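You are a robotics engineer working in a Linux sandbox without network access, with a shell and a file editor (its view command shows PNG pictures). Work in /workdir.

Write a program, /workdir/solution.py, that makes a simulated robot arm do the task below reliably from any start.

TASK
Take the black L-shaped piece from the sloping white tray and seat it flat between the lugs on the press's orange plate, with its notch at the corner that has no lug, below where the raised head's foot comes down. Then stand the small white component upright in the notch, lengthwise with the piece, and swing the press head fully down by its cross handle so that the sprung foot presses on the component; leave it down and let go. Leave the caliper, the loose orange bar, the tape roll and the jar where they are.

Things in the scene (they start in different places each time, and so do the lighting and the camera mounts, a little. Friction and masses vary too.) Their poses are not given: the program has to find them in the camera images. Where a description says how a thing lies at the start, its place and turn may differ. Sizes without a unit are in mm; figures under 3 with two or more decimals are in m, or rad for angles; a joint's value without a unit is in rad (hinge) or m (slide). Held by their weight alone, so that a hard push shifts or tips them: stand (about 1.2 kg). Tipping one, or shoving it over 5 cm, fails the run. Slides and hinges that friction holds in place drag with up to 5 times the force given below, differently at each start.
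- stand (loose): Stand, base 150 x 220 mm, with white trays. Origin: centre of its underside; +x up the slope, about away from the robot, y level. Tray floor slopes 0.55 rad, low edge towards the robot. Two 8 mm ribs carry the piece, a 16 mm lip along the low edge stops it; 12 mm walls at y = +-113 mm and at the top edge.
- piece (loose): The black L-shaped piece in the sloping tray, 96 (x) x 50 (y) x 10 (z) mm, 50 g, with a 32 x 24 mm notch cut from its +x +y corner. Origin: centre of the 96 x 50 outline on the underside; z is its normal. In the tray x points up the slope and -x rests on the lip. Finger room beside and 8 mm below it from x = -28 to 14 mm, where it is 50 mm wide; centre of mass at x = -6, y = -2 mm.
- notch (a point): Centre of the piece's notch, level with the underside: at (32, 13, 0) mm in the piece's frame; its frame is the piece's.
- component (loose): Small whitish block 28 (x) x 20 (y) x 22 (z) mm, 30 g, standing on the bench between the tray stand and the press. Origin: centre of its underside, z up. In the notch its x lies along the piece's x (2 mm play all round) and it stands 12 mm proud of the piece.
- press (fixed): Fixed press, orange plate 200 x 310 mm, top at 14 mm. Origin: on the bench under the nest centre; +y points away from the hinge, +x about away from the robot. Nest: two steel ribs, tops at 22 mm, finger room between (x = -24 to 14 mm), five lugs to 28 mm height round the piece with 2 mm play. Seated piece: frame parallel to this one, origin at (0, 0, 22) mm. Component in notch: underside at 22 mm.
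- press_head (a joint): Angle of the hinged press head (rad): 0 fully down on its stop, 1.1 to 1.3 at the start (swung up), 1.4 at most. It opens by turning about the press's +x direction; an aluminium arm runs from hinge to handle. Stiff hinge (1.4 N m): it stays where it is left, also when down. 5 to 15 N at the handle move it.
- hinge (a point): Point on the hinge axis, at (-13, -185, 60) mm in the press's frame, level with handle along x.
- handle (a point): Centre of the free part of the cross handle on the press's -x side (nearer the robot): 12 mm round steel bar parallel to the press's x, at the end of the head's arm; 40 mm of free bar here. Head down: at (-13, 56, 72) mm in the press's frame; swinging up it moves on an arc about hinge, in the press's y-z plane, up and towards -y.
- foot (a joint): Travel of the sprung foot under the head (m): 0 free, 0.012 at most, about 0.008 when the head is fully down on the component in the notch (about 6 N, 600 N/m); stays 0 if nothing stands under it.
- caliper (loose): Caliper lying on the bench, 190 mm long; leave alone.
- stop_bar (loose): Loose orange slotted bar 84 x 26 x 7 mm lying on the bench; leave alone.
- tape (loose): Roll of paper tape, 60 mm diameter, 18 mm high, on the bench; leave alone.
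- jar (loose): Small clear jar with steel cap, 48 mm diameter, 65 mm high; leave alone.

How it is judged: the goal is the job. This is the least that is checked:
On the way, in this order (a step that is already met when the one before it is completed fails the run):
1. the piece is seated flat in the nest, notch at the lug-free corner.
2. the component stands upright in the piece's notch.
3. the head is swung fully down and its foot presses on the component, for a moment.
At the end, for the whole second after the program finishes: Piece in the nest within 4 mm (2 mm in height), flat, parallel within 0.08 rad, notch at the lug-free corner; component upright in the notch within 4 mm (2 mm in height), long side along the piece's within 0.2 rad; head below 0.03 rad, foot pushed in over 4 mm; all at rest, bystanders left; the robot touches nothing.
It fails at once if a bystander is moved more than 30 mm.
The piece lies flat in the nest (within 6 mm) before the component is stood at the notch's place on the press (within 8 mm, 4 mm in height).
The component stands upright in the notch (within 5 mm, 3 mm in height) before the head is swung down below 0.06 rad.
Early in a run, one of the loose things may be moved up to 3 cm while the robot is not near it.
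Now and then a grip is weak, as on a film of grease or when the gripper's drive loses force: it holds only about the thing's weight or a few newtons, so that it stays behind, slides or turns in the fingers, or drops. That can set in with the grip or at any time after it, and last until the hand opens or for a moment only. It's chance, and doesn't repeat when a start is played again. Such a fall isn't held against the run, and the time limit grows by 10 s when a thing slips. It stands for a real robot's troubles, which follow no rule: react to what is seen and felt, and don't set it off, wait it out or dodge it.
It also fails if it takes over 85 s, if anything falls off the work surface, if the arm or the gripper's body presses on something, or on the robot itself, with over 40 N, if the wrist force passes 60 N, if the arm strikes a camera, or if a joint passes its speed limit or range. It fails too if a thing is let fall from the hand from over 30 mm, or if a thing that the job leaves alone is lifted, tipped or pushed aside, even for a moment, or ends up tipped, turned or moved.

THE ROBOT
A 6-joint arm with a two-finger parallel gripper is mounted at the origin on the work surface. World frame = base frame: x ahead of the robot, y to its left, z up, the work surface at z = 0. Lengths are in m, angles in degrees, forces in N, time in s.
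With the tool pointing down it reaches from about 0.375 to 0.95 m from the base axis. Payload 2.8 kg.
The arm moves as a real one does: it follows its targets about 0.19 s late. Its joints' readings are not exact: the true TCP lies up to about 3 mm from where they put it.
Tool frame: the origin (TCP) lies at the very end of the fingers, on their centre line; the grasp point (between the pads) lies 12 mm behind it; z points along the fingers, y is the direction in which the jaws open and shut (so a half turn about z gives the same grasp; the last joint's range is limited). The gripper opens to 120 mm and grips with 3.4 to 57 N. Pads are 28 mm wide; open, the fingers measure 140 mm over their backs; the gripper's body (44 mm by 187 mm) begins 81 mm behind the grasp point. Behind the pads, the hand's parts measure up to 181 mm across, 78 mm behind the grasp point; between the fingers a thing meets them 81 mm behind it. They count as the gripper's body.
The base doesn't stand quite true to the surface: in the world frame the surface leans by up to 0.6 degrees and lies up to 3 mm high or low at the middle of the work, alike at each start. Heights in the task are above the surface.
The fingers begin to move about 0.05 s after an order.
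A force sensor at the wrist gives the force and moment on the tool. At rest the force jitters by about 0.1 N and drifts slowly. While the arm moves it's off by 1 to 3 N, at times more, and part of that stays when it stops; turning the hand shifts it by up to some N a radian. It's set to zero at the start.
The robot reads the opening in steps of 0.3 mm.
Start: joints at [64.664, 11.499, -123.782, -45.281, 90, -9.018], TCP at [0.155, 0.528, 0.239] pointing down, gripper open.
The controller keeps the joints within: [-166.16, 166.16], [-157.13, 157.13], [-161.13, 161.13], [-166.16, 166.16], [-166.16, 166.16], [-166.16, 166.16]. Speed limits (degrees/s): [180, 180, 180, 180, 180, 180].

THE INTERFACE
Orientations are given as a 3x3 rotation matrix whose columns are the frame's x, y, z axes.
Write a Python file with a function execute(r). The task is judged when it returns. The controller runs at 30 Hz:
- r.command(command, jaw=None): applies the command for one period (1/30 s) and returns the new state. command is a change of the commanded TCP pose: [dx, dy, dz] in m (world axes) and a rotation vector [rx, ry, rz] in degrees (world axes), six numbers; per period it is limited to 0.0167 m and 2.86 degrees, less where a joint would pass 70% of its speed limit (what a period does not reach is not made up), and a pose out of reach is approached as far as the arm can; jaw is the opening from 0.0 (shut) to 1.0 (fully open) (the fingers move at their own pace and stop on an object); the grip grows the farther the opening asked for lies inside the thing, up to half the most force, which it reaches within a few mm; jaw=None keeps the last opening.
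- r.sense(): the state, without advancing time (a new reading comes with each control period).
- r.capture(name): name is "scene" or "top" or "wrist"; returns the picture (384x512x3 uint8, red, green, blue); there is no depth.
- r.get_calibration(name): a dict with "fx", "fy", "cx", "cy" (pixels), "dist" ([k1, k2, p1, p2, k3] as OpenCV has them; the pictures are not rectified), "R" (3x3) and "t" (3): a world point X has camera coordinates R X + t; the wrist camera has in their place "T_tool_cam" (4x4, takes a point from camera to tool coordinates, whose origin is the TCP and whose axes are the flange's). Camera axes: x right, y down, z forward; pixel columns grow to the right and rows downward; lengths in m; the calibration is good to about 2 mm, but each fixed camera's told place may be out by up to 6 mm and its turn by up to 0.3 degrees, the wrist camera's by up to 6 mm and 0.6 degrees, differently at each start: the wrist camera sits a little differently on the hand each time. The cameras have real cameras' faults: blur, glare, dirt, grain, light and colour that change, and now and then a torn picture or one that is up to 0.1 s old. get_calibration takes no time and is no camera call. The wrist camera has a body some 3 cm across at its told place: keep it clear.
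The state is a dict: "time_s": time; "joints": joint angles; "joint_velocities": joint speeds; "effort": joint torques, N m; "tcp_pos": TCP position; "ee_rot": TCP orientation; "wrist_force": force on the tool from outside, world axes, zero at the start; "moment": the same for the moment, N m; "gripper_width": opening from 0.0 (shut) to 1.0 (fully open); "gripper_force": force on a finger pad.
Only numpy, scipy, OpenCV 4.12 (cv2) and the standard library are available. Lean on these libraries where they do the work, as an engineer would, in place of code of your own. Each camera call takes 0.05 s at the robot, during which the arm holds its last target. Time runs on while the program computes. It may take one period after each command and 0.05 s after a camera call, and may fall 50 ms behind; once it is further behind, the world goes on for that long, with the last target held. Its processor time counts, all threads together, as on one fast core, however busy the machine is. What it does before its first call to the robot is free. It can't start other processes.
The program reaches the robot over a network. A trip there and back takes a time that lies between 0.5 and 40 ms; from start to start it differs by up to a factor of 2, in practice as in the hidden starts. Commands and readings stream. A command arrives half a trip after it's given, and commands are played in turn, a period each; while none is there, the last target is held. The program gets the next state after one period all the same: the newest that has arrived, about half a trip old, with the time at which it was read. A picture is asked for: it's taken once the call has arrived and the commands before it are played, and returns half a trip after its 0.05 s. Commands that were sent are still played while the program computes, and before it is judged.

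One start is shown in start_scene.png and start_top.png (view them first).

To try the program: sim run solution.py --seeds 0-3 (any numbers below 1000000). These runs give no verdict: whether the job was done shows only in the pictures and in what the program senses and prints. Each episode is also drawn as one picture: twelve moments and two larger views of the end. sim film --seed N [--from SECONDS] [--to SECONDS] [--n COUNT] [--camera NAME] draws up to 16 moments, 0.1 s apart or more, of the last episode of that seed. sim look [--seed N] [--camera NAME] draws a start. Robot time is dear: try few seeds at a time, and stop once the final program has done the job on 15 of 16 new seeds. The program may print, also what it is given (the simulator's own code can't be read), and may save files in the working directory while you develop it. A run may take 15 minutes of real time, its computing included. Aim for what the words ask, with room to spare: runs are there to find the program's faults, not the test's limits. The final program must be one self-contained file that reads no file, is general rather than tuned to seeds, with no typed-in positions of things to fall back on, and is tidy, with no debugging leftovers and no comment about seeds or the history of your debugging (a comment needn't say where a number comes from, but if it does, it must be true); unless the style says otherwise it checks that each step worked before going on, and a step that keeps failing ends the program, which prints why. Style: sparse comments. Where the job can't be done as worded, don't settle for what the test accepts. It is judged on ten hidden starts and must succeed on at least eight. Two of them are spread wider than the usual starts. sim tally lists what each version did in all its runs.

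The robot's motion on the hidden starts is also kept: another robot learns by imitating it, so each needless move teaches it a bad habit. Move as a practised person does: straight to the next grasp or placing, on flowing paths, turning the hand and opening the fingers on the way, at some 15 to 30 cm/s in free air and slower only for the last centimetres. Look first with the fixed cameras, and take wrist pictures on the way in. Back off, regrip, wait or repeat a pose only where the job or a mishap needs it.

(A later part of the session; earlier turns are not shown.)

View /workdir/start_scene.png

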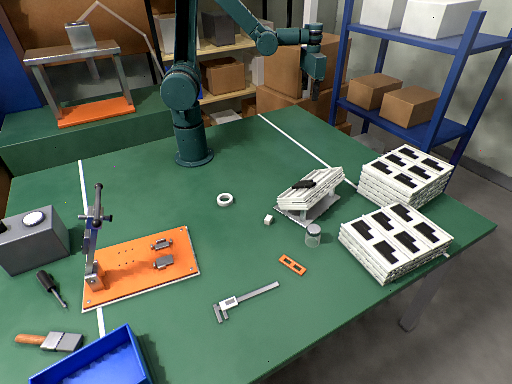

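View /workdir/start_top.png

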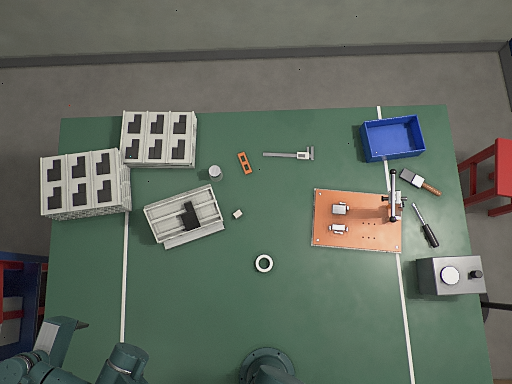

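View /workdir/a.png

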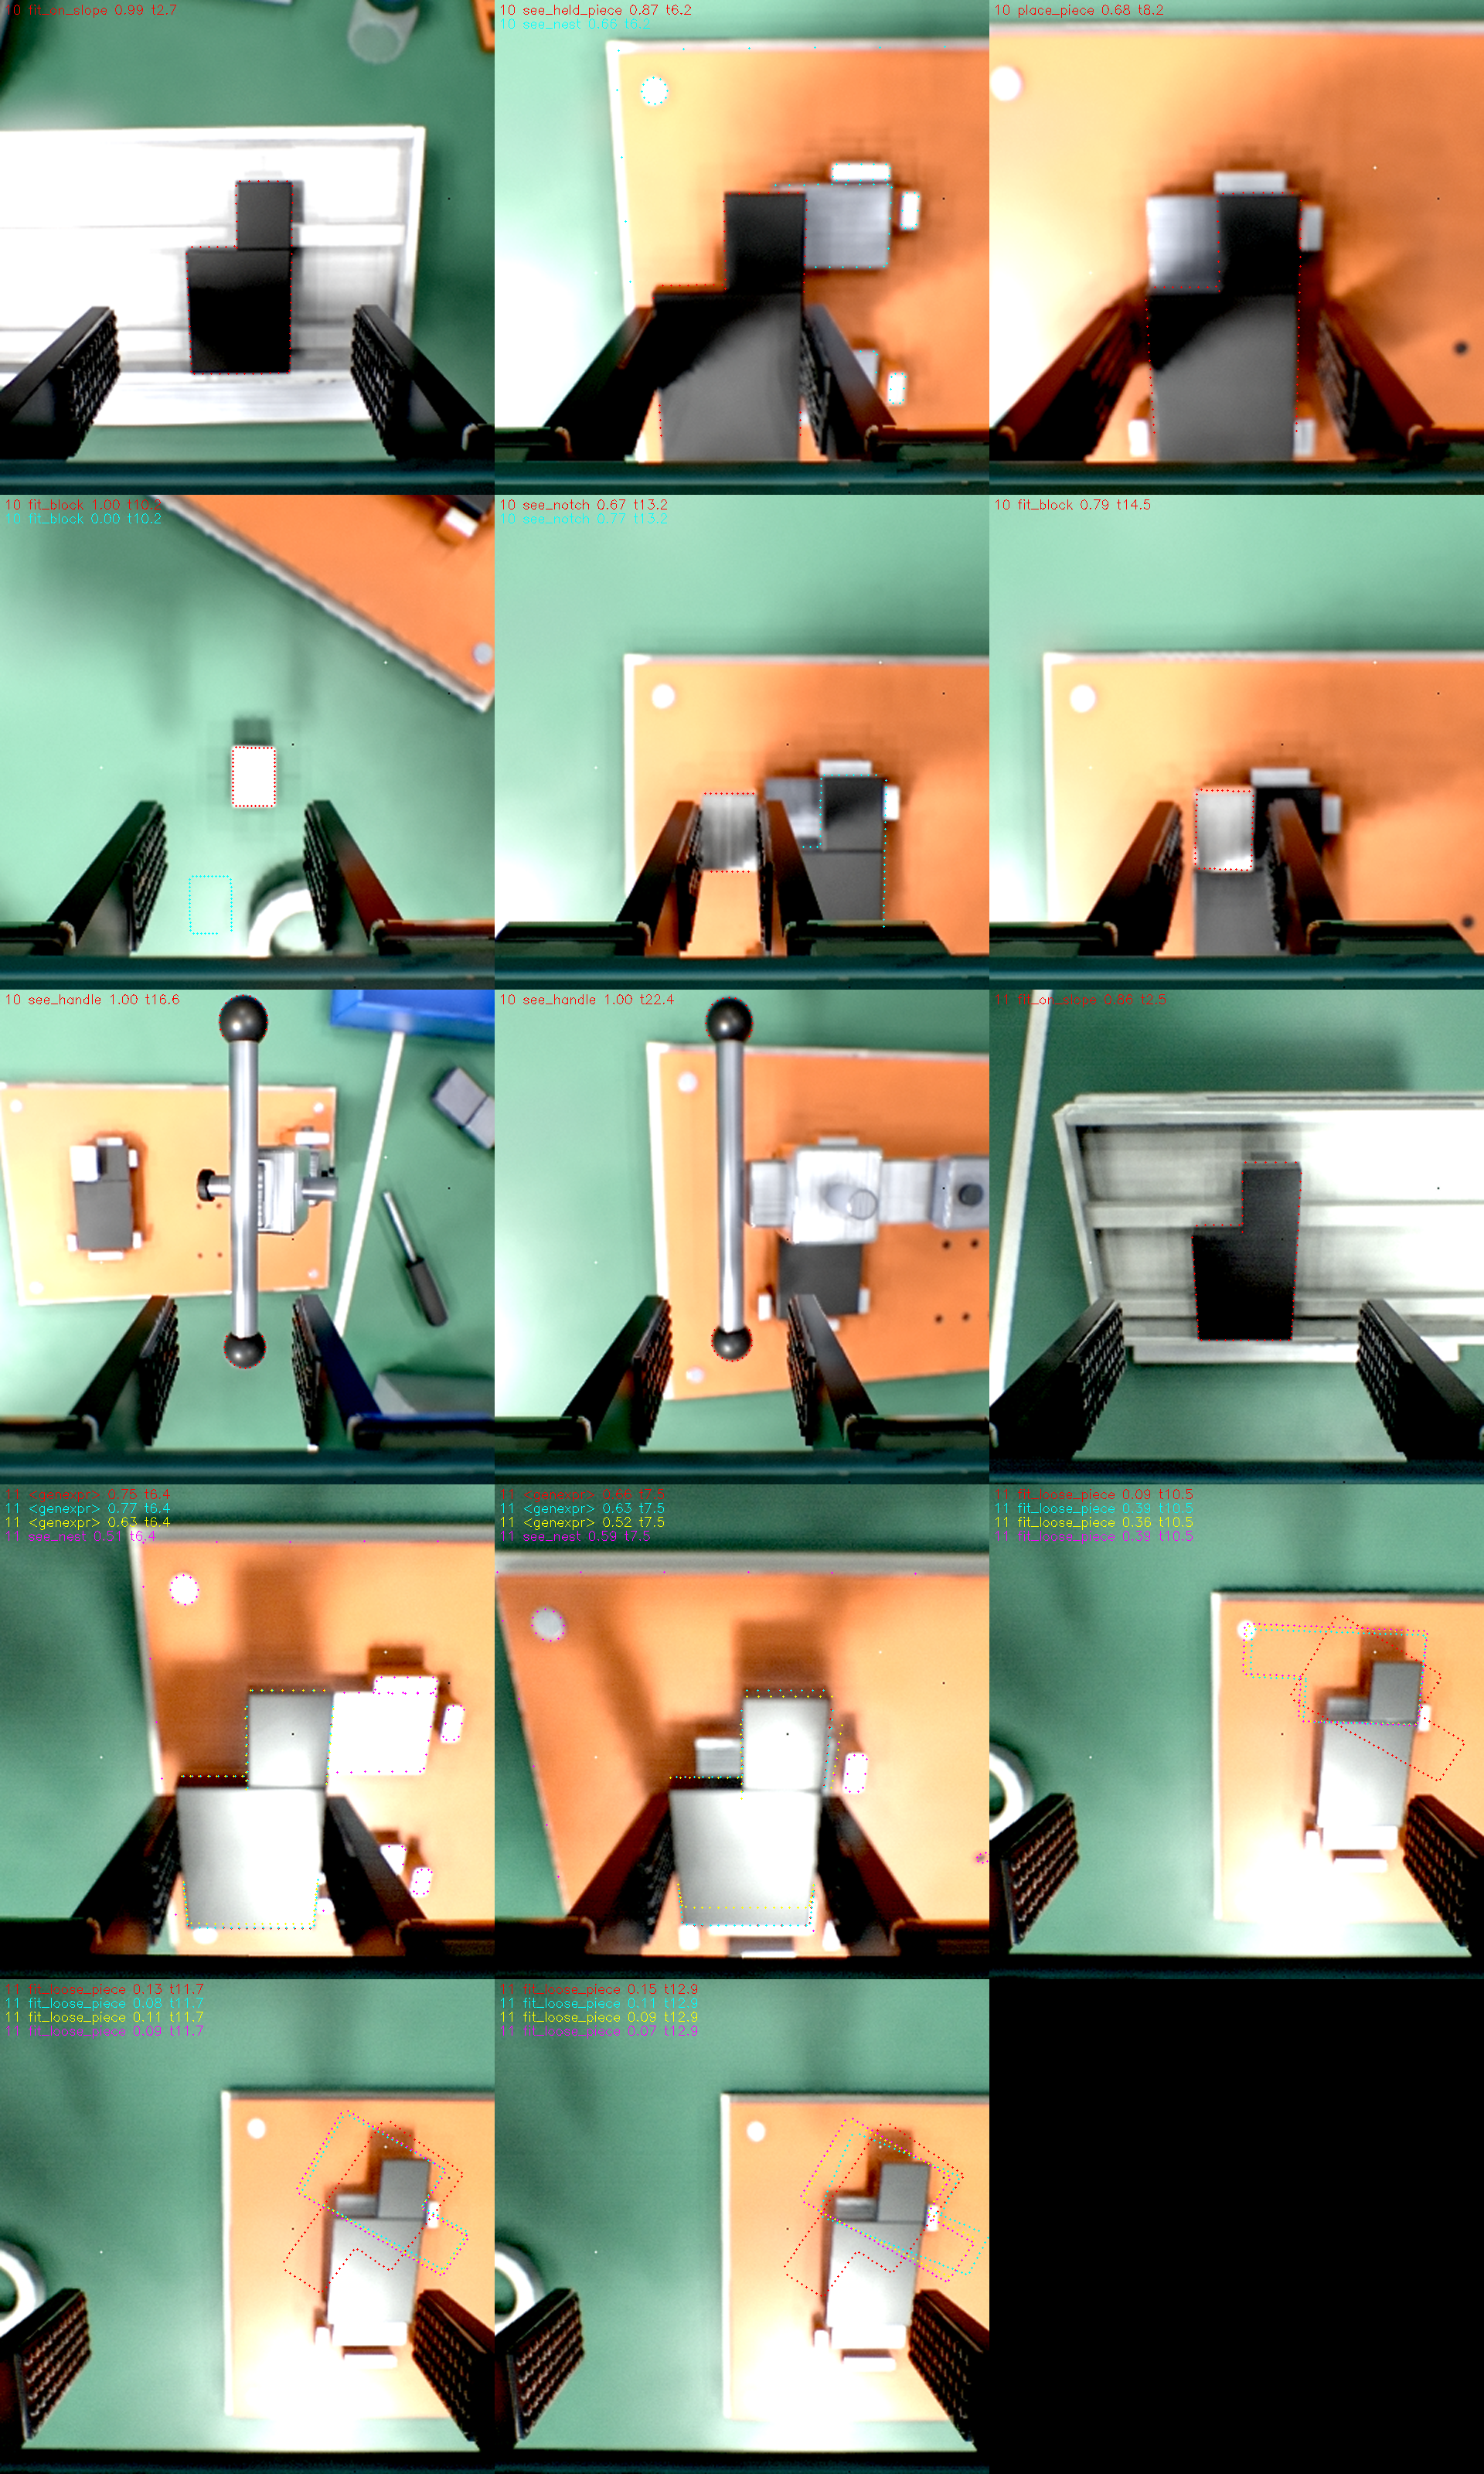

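```bash
cd /workdir; cat > pk.py <<'E'
import sys,pickle,numpy as np
np.set_printoptions(precision=1,suppress=True,linewidth=200)
for s in sys.argv[1:]:
    log,pics,fits,cal=pickle.load(open(f'd/r{s}.pkl','rb'))
    F=np.array([np.linalg.norm(l[2]['wrist_force']) for l in log]);t=np.array([l[2]['time_s'] for l in log]);out=[]
    while F.max()>8:
        i=F.argmax();out.append((round(t[i],1).item(),round(F[i])));F[abs(t-t[i])<1.2]=0
    print(s,sorted(out),'j3 min',min(l[2]['joints'][2] for l in log).round(),'j4',min(l[2]['joints'][3] for l in log).round())
E
python3 pk.py 1 10 11; python3 fl.py 1 3.6 4.5 7.4 8.3 13.9 14.7 20.2 21.9
```

```text
1 [(7.7, 18), (14.2, 8), (18.2, 12), (21.0, 60)] j3 min -148.0 j4 -130.0
10 [(8.0, 16), (18.7, 36), (21.1, 40)] j3 min -155.0 j4 -152.0
11 [(7.9, 34)] j3 min -161.0 j4 -132.0
3.60 [557.7 217.6  85.9] [547.  211.7 104. ] [-0.4 -0.1 -1.5] 76.0 0.0 20.8
3.63 [557.9 217.7  85.5] [549.3 212.  100. ] [ 0.4  0.1 -1.5] 76.0 0.0 19.2
3.67 [557.9 217.7  85.5] [551.4 212.4  96.4] [-1.   0.6 -1.2] 76.0 0.0 17.3
3.70 [557.9 217.7  85.5] [553.2 212.7  93.1] [-0.4 -0.3 -1.2] 76.0 0.0 14.5
3.73 [557.9 217.7  85.5] [554.7 212.9  90.5] [ 0.3  0.3 -0.7] 76.0 0.0 11.3
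3.77 [557.9 217.7  85.5] [555.7 213.4  88.6] [ 0.3  0.4 -0.7] 76.0 0.0 8.2
3.80 [557.9 217.7  85.5] [556.3 214.1  87.3] [ 0.5  0.1 -0. ] 76.0 0.0 5.4
3.83 [557.9 217.7  85.5] [556.7 214.8  86.5] [-0.4  0.4 -0.3] 76.0 0.0 3.8
3.87 [557.9 217.7  85.5] [557.  215.3  86.1] [-0.6  0.3 -0.4] 76.0 0.0 2.6
3.90 [557.9 217.7  85.5] [557.2 215.6  85.8] [-0.8  0.2  0.1] 75.7 0.0 1.9
3.93 [557.9 217.7  85.5] [557.4 216.   85.7] [-1.1  0.3 -0.3] 71.4 0.0 1.3
3.97 [557.9 217.7  85.5] [557.4 216.3  85.6] [-0.4  0.3 -0.2] 64.5 0.0 1.1
4.00 [557.9 217.7  85.5] [557.5 216.5  85.6] [-0.5  0.3  0.2] 56.1 0.0 0.8
4.03 [557.9 217.7  85.5] [557.6 216.9  85.6] [-1.1  0.3  0.8] 49.8 28.5 3.2
4.07 [557.9 217.7  85.5] [557.5 216.9  85.6] [-1.1 -0.3  1.2] 49.8 28.5 0.8
4.10 [557.5 217.5  86.2] [557.6 216.9  85.6] [-2.1 -0.9  1.7] 49.8 28.4 1.0
4.13 [557.1 217.3  87. ] [557.5 216.9  85.6] [-2.2 -1.3  2. ] 49.8 28.5 0.8
4.17 [556.1 216.6  88.8] [557.5 216.9  85.6] [-2.7 -1.7  2.4] 49.8 28.5 0.6
4.20 [554.8 215.7  91.3] [557.5 216.9  85.6] [-2.5 -1.9  2.5] 49.8 28.5 0.2
4.23 [553.2 214.2  94.4] [557.5 217.   85.6] [-2.2 -1.9  2.5] 49.8 28.5 0.2
4.27 [551.4 212.1  98.2] [557.5 217.   85.6] [-2.2 -1.7  2.5] 49.8 28.5 0.1
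4.30 [549.4 209.1 102.4] [557.5 217.   85.6] [-2.2 -1.5  2.4] 49.8 28.5 0.3
4.33 [547.4 205.1 106.9] [557.3 217.1  85.6] [ 2.5  0.8 -1.2] 49.8 28.5 3.1
4.37 [545.7 200.3 111.1] [556.4 217.1  87. ] [3.2 0.8 0.9] 49.8 28.5 10.2
4.40 [544.3 194.8 114.9] [554.8 216.9  89.5] [1.4 1.9 1.1] 49.8 28.5 14.2
4.43 [543.3 188.5 118.3] [552.8 216.2  92.7] [1.  2.  1.1] 49.8 28.4 17.8
4.47 [542.6 181.3 121.3] [550.5 213.8  95.9] [-0.4  1.3 -1.6] 49.8 28.4 21.3
4.50 [542.2 173.2 123.7] [548.8 210.6 100. ] [-0.8  1.8  0.3] 49.8 28.4 20.9
7.40 [566.6 -95.1  18.6] [566.1 -95.2  20. ] [-0.5 -0.   0.1] 49.8 28.5 1.5
7.43 [566.6 -95.1  18.4] [566.1 -95.2  19.7] [-0.3  0.3  0.3] 49.8 28.4 1.5
7.47 [566.6 -95.1  18.1] [566.1 -95.3  19.4] [-0.3  0.   0.6] 49.8 28.5 1.3
7.50 [566.6 -95.1  17.8] [566.2 -95.2  19.3] [-1.1  0.3  2.6] 49.8 28.5 2.2
7.53 [566.6 -95.1  17.6] [566.5 -95.3  19.3] [-1.1  0.3  1.9] 49.8 28.5 1.8
7.57 [566.6 -95.1  17.3] [566.8 -95.4  19.3] [-2.2  0.5  4.7] 49.8 28.5 1.4
7.60 [566.6 -95.1  19.9] [566.8 -95.4  19.3] [-4.5  1.4  8.7] 49.8 28.5 1.5
7.63 [566.6 -95.1  19.9] [566.8 -95.4  19.3] [-7.1  1.9 12.4] 49.8 28.4 1.6
7.67 [566.6 -95.1  19.9] [566.8 -95.4  19.2] [-9.2  2.  15.8] 49.8 28.4 1.3
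7.70 [566.6 -95.1  19.9] [566.8 -95.4  19.2] [-9.1  2.2 15.5] 49.8 28.4 0.8
7.73 [566.6 -95.1  19.9] [566.8 -95.4  19.2] [-2.   0.7  3.5] 50.1 0.6 4.0
7.77 [566.6 -95.1  19.9] [566.9 -95.4  18.5] [ 0.9 -0.2  1.2] 54.4 0.0 2.4
7.80 [566.6 -95.1  19.9] [566.  -95.5  18. ] [-2.  -0.3  0.6] 61.3 0.0 2.9
7.83 [566.6 -95.1  19.9] [566.2 -95.4  18.4] [-2.1  0.9  1.2] 65.6 0.0 2.8
7.97 [566.6 -95.1  20.6] [566.4 -95.3  18.2] [-0.1  0.5  0.1] 69.6 0.0 0.5
8.00 [566.6 -95.   21.7] [566.6 -95.4  18.6] [-0.9  0.7  1.2] 69.9 0.0 0.8
8.03 [566.6 -94.9  23.8] [566.9 -95.5  18.8] [-0.2  0.3  1. ] 69.9 0.0 0.6
8.07 [566.6 -94.5  26.7] [566.7 -95.5  18.6] [-0.8  1.   0.5] 69.9 0.0 1.1
8.10 [566.6 -93.6  30.4] [566.1 -95.3  18.2] [-1.2  0.5  0.7] 69.9 0.0 3.7
8.13 [566.7 -91.9  34.8] [565.8 -95.1  18. ] [-0.2  0.6 -0.2] 69.9 0.0 5.1
8.17 [566.9 -89.3  39.7] [565.6 -95.1  18.6] [-0.6  0.2 -0.5] 69.9 0.0 6.2
8.20 [567.2 -85.7  44.9] [565.9 -95.3  20.3] [-0.6  1.6 -1.1] 69.9 0.0 9.2
8.23 [567.8 -80.9  49.9] [566.8 -95.5  23. ] [-0.9  1.  -1.1] 69.9 0.0 12.9
8.27 [568.6 -75.1  55. ] [567.6 -95.8  26.5] [-0.8  0.4 -0.1] 69.9 0.0 16.2
8.30 [569.7 -68.   59.9] [568.3 -96.   30.6] [-1.3  1.   1.6] 69.9 0.0 19.1
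13.92 [606.5 -83.1  38.4] [605.8 -83.   39.8] [-0.7  0.4  0.3] 19.6 28.5 1.9
13.95 [606.5 -83.1  38.1] [606.  -83.   39.7] [-1.3  0.7  1.7] 19.6 28.5 1.7
13.98 [606.5 -83.1  37.9] [606.3 -83.1  39.6] [-0.9  0.7  2.3] 19.6 28.5 2.0
14.02 [606.5 -83.1  37.6] [606.5 -83.2  39.6] [-1.2  0.3  3.1] 19.6 28.5 1.8
14.05 [606.5 -83.1  37.3] [606.8 -83.2  39.6] [-1.3  0.4  4.4] 19.6 28.5 1.8
14.08 [606.5 -83.1  40.2] [607.  -83.3  39.6] [-1.3  0.8  5.5] 19.6 28.5 1.6
14.12 [606.5 -83.1  40.2] [607.2 -83.4  39.6] [-1.6  0.6  6.5] 19.6 28.5 1.6
14.15 [606.5 -83.1  40.2] [607.4 -83.5  39.6] [-1.6  0.8  7.8] 19.6 28.5 1.4
14.18 [606.5 -83.1  40.2] [607.6 -83.5  39.7] [-1.2  0.6  7.9] 19.6 28.5 0.7
14.22 [606.5 -83.1  40.2] [607.5 -83.5  39.6] [-0.5  0.2  5.1] 20.1 3.2 1.1
14.25 [606.5 -83.1  40.2] [606.8 -83.4  38.7] [-0.5 -0.4  1.4] 24.2 0.0 2.3
14.28 [606.5 -83.1  40.2] [606.  -83.2  37.8] [-1.6  0.5 -0.6] 27.9 0.0 1.4
14.41 [606.5 -82.8  40.9] [606.5 -83.3  38.4] [-1.   0.7  0.4] 31.4 0.0 1.3
14.44 [606.5 -82.5  41.9] [606.2 -83.2  38.1] [-1.2  0.5 -0.8] 31.4 0.0 0.5
14.47 [606.5 -81.7  43.9] [606.7 -83.3  38.6] [-1.   1.3  0.2] 31.4 0.0 1.0
14.51 [606.5 -80.5  46.7] [607.1 -83.4  39. ] [-0.1  0.6  1.3] 31.7 0.0 1.3
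14.54 [606.5 -78.8  50.3] [606.5 -83.4  38.5] [-0.4  0.7  0.3] 31.7 0.0 4.4
14.57 [606.5 -76.6  54.6] [605.9 -83.2  38.2] [-1.5  1.1 -0.8] 31.7 0.0 5.4
14.61 [606.4 -73.9  59.6] [606.1 -83.2  39.1] [-0.6  0.9 -0.6] 31.7 0.0 6.1
14.64 [606.3 -70.8  65.4] [607.  -83.5  41.2] [-0.1  0.7  0.4] 31.7 0.0 9.7
14.68 [606.1 -67.2  71.9] [607.5 -83.7  43.9] [0.8 0.2 0.2] 31.7 0.0 12.9
20.21 [561.5 -40.2  57.5] [561.2 -43.9  63.5] [11.3 -2.7  4.7] 10.9 28.5 3.6
20.24 [561.7 -40.2  56.8] [561.3 -43.8  62.7] [11.  -2.7  4.4] 10.9 28.5 3.7
20.27 [561.9 -40.3  56.1] [561.3 -43.7  61.8] [10.7 -2.2  4.3] 10.9 28.5 3.6
20.31 [562.1 -40.3  55.5] [561.2 -43.6  61. ] [10.  -2.8  4. ] 10.9 28.5 3.6
20.34 [562.3 -40.3  54.8] [561.2 -43.6  60.2] [ 9.1 -2.3  5.6] 10.9 28.5 3.3
20.38 [562.4 -40.3  54.1] [561.3 -43.5  59.5] [ 8.  -2.4  6.4] 10.9 28.5 3.5
20.41 [562.6 -40.3  53.5] [561.3 -43.4  58.7] [ 7.2 -1.6  6.2] 10.9 28.5 3.6
20.44 [562.7 -40.3  52.8] [561.2 -43.4  57.9] [ 7.4 -0.9  6.1] 10.9 28.5 3.5
20.48 [562.8 -40.3  52.1] [561.3 -43.3  57.2] [ 6.4 -1.6  6.7] 10.6 28.5 3.5
20.51 [563.  -40.3  51.5] [561.2 -43.2  56.4] [ 6.1 -1.   7.6] 10.6 28.5 3.5
20.54 [563.1 -40.3  50.8] [561.3 -43.2  55.6] [ 5.3 -0.7  8.2] 10.6 28.6 3.5
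20.57 [563.2 -40.3  50.1] [561.3 -43.2  54.9] [ 4.3 -1.2  8. ] 10.6 28.6 3.4
20.61 [563.3 -40.3  49.4] [561.2 -43.1  54.1] [ 3.5 -1.5  8.2] 10.6 28.6 3.6
20.64 [563.3 -40.4  48.8] [561.2 -43.1  53.3] [ 3.1 -0.4  8.6] 10.6 28.6 3.6
20.68 [563.4 -40.4  48.1] [561.3 -43.   52.6] [ 2.8 -0.5  9.2] 10.6 28.6 3.5
20.71 [563.5 -40.4  47.4] [561.2 -43.   51.9] [ 2.9 -0.4  9.4] 10.6 28.6 3.3
20.74 [563.5 -40.4  46.8] [561.2 -42.9  51.1] [ 1.8 -0.4  9.5] 10.6 28.6 3.4
20.77 [563.6 -40.4  46.1] [561.3 -42.9  50.4] [1.6 0.1 9.9] 10.6 28.6 3.3
20.81 [563.6 -40.4  45.4] [561.3 -42.9  50.2] [-4.5  1.5 19.5] 10.6 28.5 3.6
20.84 [563.6 -40.4  44.8] [561.4 -42.9  50.1] [-11.7   3.4  28.5] 10.6 28.2 6.2
20.88 [563.4 -40.3  44.1] [561.5 -43.   50. ] [-16.4   3.8  33.8] 10.6 28.2 3.5
20.91 [563.4 -40.5  51.1] [561.5 -43.   50. ] [-21.2   5.3  41. ] 10.6 28.1 4.3
20.94 [563.4 -40.5  51.1] [561.6 -43.   49.9] [-25.2   6.7  46.8] 10.6 28.2 4.4
20.98 [563.4 -40.5  51.1] [561.7 -43.1  49.9] [-28.2   7.5  52. ] 10.6 28.2 3.0
21.01 [563.4 -40.5  51.1] [561.6 -43.1  49.9] [-28.4   7.5  51.6] 10.6 28.3 2.0
21.04 [563.4 -40.5  51.1] [561.6 -43.1  49.7] [-7.  -1.9 20.4] 11.2 6.1 8.6
21.07 [563.4 -40.5  51.1] [561.5 -41.7  46.5] [3.2 2.  1.7] 15.5 0.0 9.5
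21.11 [563.4 -40.5  51.1] [557.5 -42.1  43.8] [-2.3 -0.7 -2.8] 22.4 0.0 9.3
21.14 [563.4 -40.5  51.1] [557.1 -41.1  44.1] [-4.6  0.4 -2. ] 30.5 0.0 6.9
21.18 [563.4 -40.5  51.1] [560.3 -40.8  45.8] [2.5 2.6 0.8] 36.3 0.0 4.4
21.21 [563.4 -40.5  51.1] [560.  -42.1  46.1] [-0.6 -0.4  1.4] 39.1 0.0 4.0
21.24 [563.4 -40.4  51.5] [558.4 -42.1  45. ] [-1.8 -1.7 -0.7] 40.6 0.0 6.2
21.27 [563.4 -40.2  52.8] [558.2 -41.   44.7] [-0.5  1.8 -1.1] 41.4 0.0 2.1
21.31 [563.4 -39.8  55. ] [558.7 -40.8  45.5] [-0.9  1.3  0.3] 41.7 0.0 3.1
21.34 [563.4 -39.3  58.1] [559.4 -41.6  46.6] [-0.1 -0.2  0.9] 41.7 0.0 2.2
21.38 [563.4 -38.6  62. ] [559.8 -41.6  47.2] [-0.7 -0.8  0.3] 42.0 0.0 3.4
21.41 [563.3 -37.9  66.8] [559.9 -41.2  47.9] [-0.5  0.2  0.2] 42.0 0.0 5.0
21.44 [563.2 -37.   72.5] [560.1 -40.9  49.1] [-0.4 -0.   0.1] 42.0 0.0 7.2
21.48 [563.  -36.   79.1] [560.4 -40.7  51. ] [-0.2  0.1 -0.4] 42.0 0.0 10.2
21.51 [562.7 -34.9  86.5] [560.8 -40.3  53.5] [-1.2  0.2 -1.5] 42.0 0.0 13.8
21.54 [562.3 -33.8  93.9] [561.4 -39.8  56.9] [-1.2  0.6 -0.6] 42.0 0.0 17.5
21.57 [561.9 -33.  100.5] [562.1 -39.2  61.2] [-1.8 -0.7 -0.1] 42.0 0.0 21.3
21.61 [561.6 -32.2 106.2] [563.  -38.6  66.3] [-1.8 -0.8  0.1] 42.0 0.0 25.0
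21.64 [561.2 -31.6 111. ] [563.8 -37.9  72.2] [0.6 0.3 0.1] 42.0 0.0 28.3
21.68 [560.9 -31.2 115. ] [564.7 -37.1  78.6] [-0.   0.9  0.5] 42.0 0.0 30.5
21.71 [560.7 -30.8 118.1] [565.6 -36.3  85.6] [-0.6  0.1  2.7] 42.0 0.0 31.1
21.74 [560.5 -30.6 120.2] [566.2 -35.6  92.4] [-0.3 -1.3  2.4] 42.0 0.0 30.4
21.77 [560.4 -30.4 121.5] [566.3 -34.8  98.7] [ 0.3 -0.1  1.5] 42.0 0.0 28.3
21.81 [560.4 -30.4 122. ] [566.1 -34.  104.2] [-0.6  0.9  2.6] 42.0 0.0 25.3
21.84 [560.4 -30.4 122. ] [565.8 -33.4 109.1] [-0.1 -0.2  2.1] 42.0 0.0 22.0
21.88 [560.4 -30.4 122. ] [565.6 -32.8 113.4] [-0.4 -0.7  1.8] 42.0 0.0 18.5
```

```bash
cd /workdir; python3 fl.py 10 17.2 19.6 | cut -c1-110; python3 -c "
import pickle,numpy as np,solution as S
np.set_printoptions(precision=1,suppress=True)
for s in (1,10,11):
  log,pics,fits,cal=pickle.load(open(f'd/r{s}.pkl','rb'))
  for f in fits[:16]: print(s,f[0],f[1],f[3][:3,3]*1e3,S.offset(f[2],f[3])*1e3,round(f[4],2))
"
```

```text
17.21 [ 526.  -310.   276.6] [ 527.2 -306.4  307.1] [0.1 2.6 0.8] 42.0 0.0 20.4
17.24 [ 526.1 -310.6  273.1] [ 527.  -307.1  302.5] [-0.5 -0.   1.2] 42.0 0.0 22.2
17.27 [ 526.2 -311.   270.3] [ 527.1 -308.   298.3] [-1.1  1.5  1.4] 42.0 0.0 22.9
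17.31 [ 526.2 -311.4  268.4] [ 527.2 -308.8  293.9] [-1.7  1.   0.4] 42.0 0.0 22.4
17.34 [ 526.2 -311.6  267.2] [ 527.2 -309.6  289.4] [-0.4 -0.4  0.7] 42.0 0.0 21.1
17.38 [ 526.3 -311.6  266.8] [ 527.  -310.3  284.9] [-0.4  0.4  2. ] 42.0 0.0 19.1
17.41 [ 526.3 -311.6  266.8] [ 526.9 -310.9  280.7] [1.  0.4 2.1] 42.0 0.0 17.0
17.44 [ 526.3 -311.6  266.8] [ 526.7 -311.3  277. ] [ 0.7 -0.3  0.8] 42.0 0.0 14.9
17.48 [ 526.3 -311.6  266.8] [ 526.6 -311.7  274. ] [ 1.3 -0.1  0. ] 42.0 0.0 12.3
17.51 [ 526.3 -311.6  266.8] [ 526.4 -311.9  271.7] [ 1.1  1.2 -0.3] 42.0 0.0 9.3
17.54 [ 526.3 -311.6  266.8] [ 526.3 -312.1  270.1] [0.3 0.6 0. ] 42.0 0.0 7.0
17.57 [ 526.3 -311.6  266.8] [ 526.2 -312.2  269. ] [ 0.9  0.3 -0.1] 42.0 0.0 5.5
17.61 [ 526.3 -311.6  266.8] [ 526.3 -312.3  268.5] [-0.4  0.1 -0.2] 42.0 0.0 4.0
17.64 [ 526.3 -311.6  266.8] [ 526.3 -312.4  268.3] [0.  0.5 0.3] 41.7 0.0 2.8
17.68 [ 526.3 -311.6  266.8] [ 526.3 -312.4  268.1] [-0.4  0.2  0.2] 37.4 0.0 1.9
17.71 [ 526.3 -311.6  266.8] [ 526.3 -312.4  267.9] [0.1 0.1 0.5] 30.5 0.0 1.2
17.74 [ 526.3 -311.6  266.8] [ 526.3 -312.4  267.8] [0.2 0.1 0.8] 22.2 0.0 0.9
17.77 [ 526.3 -311.6  266.8] [ 526.2 -312.2  267.5] [-7.3  2.3  5.4] 13.5 5.4 22.5
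17.81 [ 526.3 -311.6  266.8] [ 526.3 -311.7  267.3] [ 2.6 -0.1 -0.6] 11.5 28.5 2.4
17.84 [ 526.3 -311.6  266.8] [ 526.3 -311.7  267.4] [ 1.8  1.3 -0.4] 11.5 28.5 3.1
17.88 [ 526.2 -311.2  266.6] [ 526.4 -311.7  267.4] [-0.7  3.8  2.2] 11.5 28.5 2.6
17.91 [ 526.1 -310.4  266.3] [ 526.4 -311.7  267.3] [-1.4  3.6  4. ] 11.5 28.5 0.8
17.94 [ 525.8 -309.2  265.8] [ 526.4 -311.7  267.3] [-1.6  4.5  4.5] 11.5 28.5 0.4
17.98 [ 525.5 -307.5  265.2] [ 526.4 -311.7  267.4] [-1.1  3.7  4.1] 11.5 28.5 1.0
18.01 [ 525.2 -305.5  264.4] [ 526.4 -311.7  267.3] [-0.7  3.5  3.9] 11.5 28.5 1.2
18.04 [ 524.8 -303.1  263.4] [ 526.4 -311.6  267.4] [0.3 2.7 3.9] 11.5 28.5 2.4
18.07 [ 524.3 -300.3  262.1] [ 526.3 -311.7  267.3] [1.9 1.5 3.7] 11.5 28.5 3.6
18.11 [ 523.8 -297.1  260.7] [ 526.3 -311.7  267.3] [ 4.3 -0.2  3.5] 11.5 28.5 5.0
18.14 [ 523.2 -293.5  258.9] [ 526.4 -311.6  267.4] [ 7.8 -2.6  3.6] 11.5 28.5 6.2
18.18 [ 522.7 -289.6  256.9] [ 526.3 -311.2  267.1] [ 8.2 -3.   4.7] 11.5 28.5 6.4
18.21 [ 522.1 -285.4  254.5] [ 526.1 -310.   266.6] [ 7.7 -2.3  7.7] 11.5 28.5 6.8
18.24 [ 521.5 -281.1  252.1] [ 525.9 -308.3  265.9] [ 3.9 -0.8 11.8] 11.5 28.5 8.5
18.27 [ 520.8 -276.8  249.6] [ 525.6 -306.4  265. ] [ 1.1  0.3 15.3] 11.5 28.5 10.0
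18.31 [ 520.2 -272.5  247.1] [ 525.3 -304.3  264. ] [-1.8  1.4 18.8] 11.5 28.5 11.3
18.34 [ 519.4 -268.3  244.6] [ 524.9 -301.6  262.6] [-4.5  3.6 23.4] 11.5 28.5 12.3
18.38 [ 518.7 -264.1  242.1] [ 524.3 -298.2  260.9] [-5.7  3.2 22.6] 11.5 28.5 13.6
18.41 [ 517.9 -260.   239.5] [ 523.8 -294.3  258.8] [-6.1  5.6 23.4] 11.5 28.5 14.5
18.44 [ 517.1 -255.9  236.8] [ 523.1 -290.1  256.4] [-8.5  6.3 25.1] 11.5 28.5 15.0
18.48 [ 516.3 -251.9  234. ] [ 522.4 -285.8  253.9] [-8.9  5.9 24.1] 11.5 28.5 15.4
18.51 [ 515.5 -247.9  231.2] [ 521.8 -281.4  251.2] [-5.5  4.1 21.6] 11.5 28.5 15.6
18.54 [ 514.8 -244.   228.3] [ 521.  -276.7  248.2] [-3.3  3.4 17.1] 11.5 28.5 15.7
18.57 [ 514.  -240.2  225.2] [ 520.3 -272.   245.2] [2.7 0.6 8.8] 11.5 28.5 15.6
18.61 [ 513.4 -236.4  222. ] [ 519.6 -267.5  242.2] [ 8.2 -1.9  2.9] 11.5 28.5 15.5
18.64 [ 512.9 -232.9  218.5] [ 518.8 -263.1  239.4] [ 18.2 -11.8 -12.4] 11.5 28.5 14.9
18.68 [ 512.5 -229.5  214.8] [ 518.1 -259.   236.6] [ 22.8 -13.  -16. ] 11.5 28.5 15.8
18.71 [ 512.3 -226.2  210.9] [ 517.5 -255.1  233.7] [ 25.3 -13.3 -16.1] 11.5 28.5 17.9
18.74 [ 512.1 -223.1  206.9] [ 517.  -251.6  231. ] [ 26.8 -15.2 -19. ] 11.5 28.5 18.8
18.77 [ 512.  -220.1  202.8] [ 516.5 -248.3  228.3] [ 24.6 -15.4 -17.5] 11.5 28.5 19.7
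18.81 [ 511.9 -217.1  198.6] [ 516.  -245.   225.5] [ 22.8 -13.3 -14.1] 11.5 28.5 20.5
18.84 [ 511.7 -214.3  194.4] [ 515.6 -241.7  222.6] [ 19.  -11.3 -10.5] 11.5 28.5 20.8
18.88 [ 511.6 -211.4  190.2] [ 515.1 -238.4  219.5] [13.4 -5.7 -2.4] 11.5 28.5 21.5
18.91 [ 511.3 -208.6  186. ] [ 514.6 -234.9  216.1] [ 6.1 -2.2  4.6] 11.5 28.5 21.7
18.94 [ 511.  -205.8  181.9] [ 514.1 -231.4  212.4] [ 0.6 -0.3  9.3] 11.5 28.5 21.6
18.98 [ 510.6 -203.   177.8] [ 513.5 -227.5  208.1] [-2.   3.6  9.9] 11.5 28.5 21.9
19.01 [ 510.1 -200.3  173.7] [ 512.9 -223.6  203.5] [-4.8  6.7 11.9] 11.5 28.5 21.7
19.04 [ 509.6 -197.5  169.5] [ 512.4 -219.8  198.9] [-7.5  9.8 13.6] 11.5 28.5 22.1
19.07 [ 509.  -194.9  165.4] [ 511.9 -216.2  194.3] [-8.6 11.  15. ] 11.5 28.5 23.1
19.11 [ 508.5 -192.3  161.2] [ 511.3 -212.8  189.7] [-10.4  10.7  13.4] 11.5 28.5 23.5
19.14 [ 507.9 -189.7  157. ] [ 510.9 -209.7  185.4] [-10.1  11.6  13.3] 11.5 28.5 24.1
19.18 [ 507.3 -187.3  152.7] [ 510.4 -206.8  181. ] [-10.5  10.6  13.1] 11.5 28.5 24.8
19.21 [ 506.8 -185.   148.3] [ 510.  -204.   176.9] [-8.3  8.8 11.7] 11.5 28.5 25.2
19.24 [ 506.3 -182.7  143.9] [ 509.6 -201.4  172.7] [-5.8  7.9 11.6] 11.5 28.5 25.6
19.27 [ 505.8 -180.6  139.4] [ 509.2 -198.9  168.6] [-5.2  8.4 10.3] 11.5 28.5 25.9
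19.31 [ 505.4 -178.6  134.9] [ 508.9 -196.6  164.5] [-4.8  6.3  9.5] 11.5 28.5 26.3
19.34 [ 505.  -176.7  130.3] [ 508.6 -194.4  160.4] [-4.2  5.9  8.8] 11.5 28.5 26.7
19.38 [ 504.6 -174.9  125.7] [ 508.2 -192.2  156.2] [-2.2  5.3  7.6] 11.5 28.5 26.8
19.41 [ 504.3 -173.2  121. ] [ 507.9 -190.1  152. ] [-1.7  4.3  8.8] 11.5 28.5 27.1
19.44 [ 504.  -171.7  116.3] [ 507.6 -188.1  147.8] [-0.4  4.4  7.8] 11.5 28.5 27.4
19.48 [ 503.7 -170.2  111.7] [ 507.3 -186.1  143.4] [-0.5  3.6  9.4] 11.5 28.5 27.4
19.51 [ 503.5 -168.9  107.3] [ 507.  -184.2  139. ] [-0.5  2.5  6.9] 11.5 28.5 27.7
19.54 [ 503.3 -167.8  103.1] [ 506.8 -182.4  134.6] [-0.4  2.7  7.3] 11.5 28.5 27.7
19.57 [ 503.1 -166.8   99.1] [ 506.5 -180.6  130. ] [1.  2.8 6.4] 11.5 28.5 27.6
1 4 fit_on_slope [560.8 219.2  91.6] [-0.9  1.1 -0.4 -0.  -0.   2.6] 0.94
1 5 see_held_piece [569.1 -51.7  53.6] [-1.1  0.2 -0.3 -0.3 -1.3  1.5] 0.92
1 5 see_nest [572.  -95.    1.8] [ 0.9 -0.6  1.8 -0.   0.   1.7] 0.76
1 6 place_piece [571.9 -95.2  23.6] [-0.1 -0.3 -0.2  0.6  2.1  0.5] 0.56
1 7 fit_block [645.3  60.6   1.8] [-0.5 -0.5  0.   0.   0.  57.1] 1.0
1 7 fit_block [576.9 103.9   1.8] [ -0.2   0.4   0.   -0.   -0.  -17.9] 0.34
1 8 see_notch [604.4 -56.3  44.4] [-0.5  0.  -0.   0.  -0.   0. ] 0.94
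1 8 see_notch [573.4 -95.8  23.5] [  1.5  -0.6  -0.1  -0.   -0.  -12.4] 0.84
1 9 fit_block [606.6 -83.6  23.5] [ 1.  -0.2 -0.  -0.   0.  -5.6] 0.81
1 10 see_handle [ 557.4 -188.1  282.9] [-1.1 -0.6 -1.8 -0.  -0.1 -0.2] 1.0
1 11 see_handle [560.2 -39.   71.9] [ 0.9 -0.2 -0.4 -0.  -0.2 -1. ] 1.0
10 4 fit_on_slope [452.7 235.   89.9] [ 1.6  0.1 -2.1 -0.  -0.   4.2] 0.99
10 5 see_held_piece [ 517.1 -174.1   54.3] [-0.9 -0.1  0.4  0.2 -4.8  1.3] 0.87
10 5 see_nest [ 524.  -214.3    1.3] [ 0.6 -0.4  1.3  1.6  1.3  8.7] 0.66
10 6 place_piece [ 523.9 -214.7   23. ] [-0.2 -0.3 -0.3  0.6  1.1  5.7] 0.68
10 7 fit_block [474.3 -36.    1.3] [ 0.6 -0.2  0.   0.   0.  -7.1] 1.0
10 7 fit_block [448.2  24.2   1.3] [ 0.  0.  0.  0.  0. -0.] 0.0
10 8 see_notch [ 548.7 -171.2   43.3] [ 0.3  0.  -0.   0.  -0.  -0. ] 0.67
10 8 see_notch [ 525.7 -215.7   23. ] [ 1.5 -1.2 -0.1 -0.   0.  -8. ] 0.77
10 9 fit_block [ 556.2 -197.4   23. ] [  1.1   0.1   0.   -0.    0.  -36. ] 0.79
10 10 see_handle [ 524.8 -309.1  282.6] [-1.9 -0.5 -1.5 -0.  -0.2 -1.2] 1.0
10 11 see_handle [ 502.7 -161.3   71.3] [ 0.5 -0.2 -0.7 -0.  -0.1 -2.1] 1.0
11 4 fit_on_slope [349.1 315.7  90.7] [-1.  -0.2 -1.3 -0.  -0.   5.7] 0.86
11 5 see_held_piece [ 430.2 -191.    49.5] [ -1.    0.   -0.1   0.2 -14.8   1.3] 0.65
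11 5 <genexpr> [ 428.  -191.3   47. ] [  -2.3    0.    -0.9   -0.1 -540.9   -0.1] 0.75
11 5 <genexpr> [ 428.  -191.3   47. ] [  -2.6    0.1   -1.8   -0.3 -283.3    0.3] 0.75
11 5 <genexpr> [ 428.3 -191.2   47.5] [ -2.9   0.1  -2.2  -0.3 -25.6   0.9] 0.75
11 5 <genexpr> [ 428.5 -191.1   47.8] [ -3.3   0.1  -2.6  -0.1 229.8   1.4] 0.77
11 5 <genexpr> [ 429.7 -190.7   48.8] [ -2.5   0.4  -3.    0.1 442.8   2.2] 0.63
11 5 see_nest [ 424.  -238.7    1.3] [ 0.7  0.5  1.3 -4.5  1.4  7.5] 0.51
11 6 see_held_piece [ 442.1 -228.9   25.2] [  0.    0.1  -0.6   0.2 -27.3  -0.2] 0.57
11 6 <genexpr> [ 436.2 -230.2   20.8] [  -3.5   -0.3   -4.3   -0.  -251.4    1.1] 0.44
11 6 <genexpr> [ 441.2 -229.3   25.5] [  -1.    -0.1    1.1    0.3 -340.8   -0.7] 0.75
11 6 <genexpr> [ 442.8 -229.    27.5] [  0.7  -0.1   1.7   0.3 -79.1   0.7] 0.66
11 6 <genexpr> [ 443.6 -229.    28.8] [  2.   -0.2   1.    0.4 168.5   1.2] 0.63
11 6 <genexpr> [ 449.4 -228.1   35.1] [ 10.3  -0.    1.4   0.2 226.9   0.3] 0.52
11 6 see_nest [ 423.6 -238.4    2. ] [ 1.7  0.4  0.7  1.8  0.9 -5.9] 0.59
11 7 place_piece [ 423.3 -234.4   24.1] [  0.1   4.    0.1  -1.   -0.  -14.4] 0.33
```

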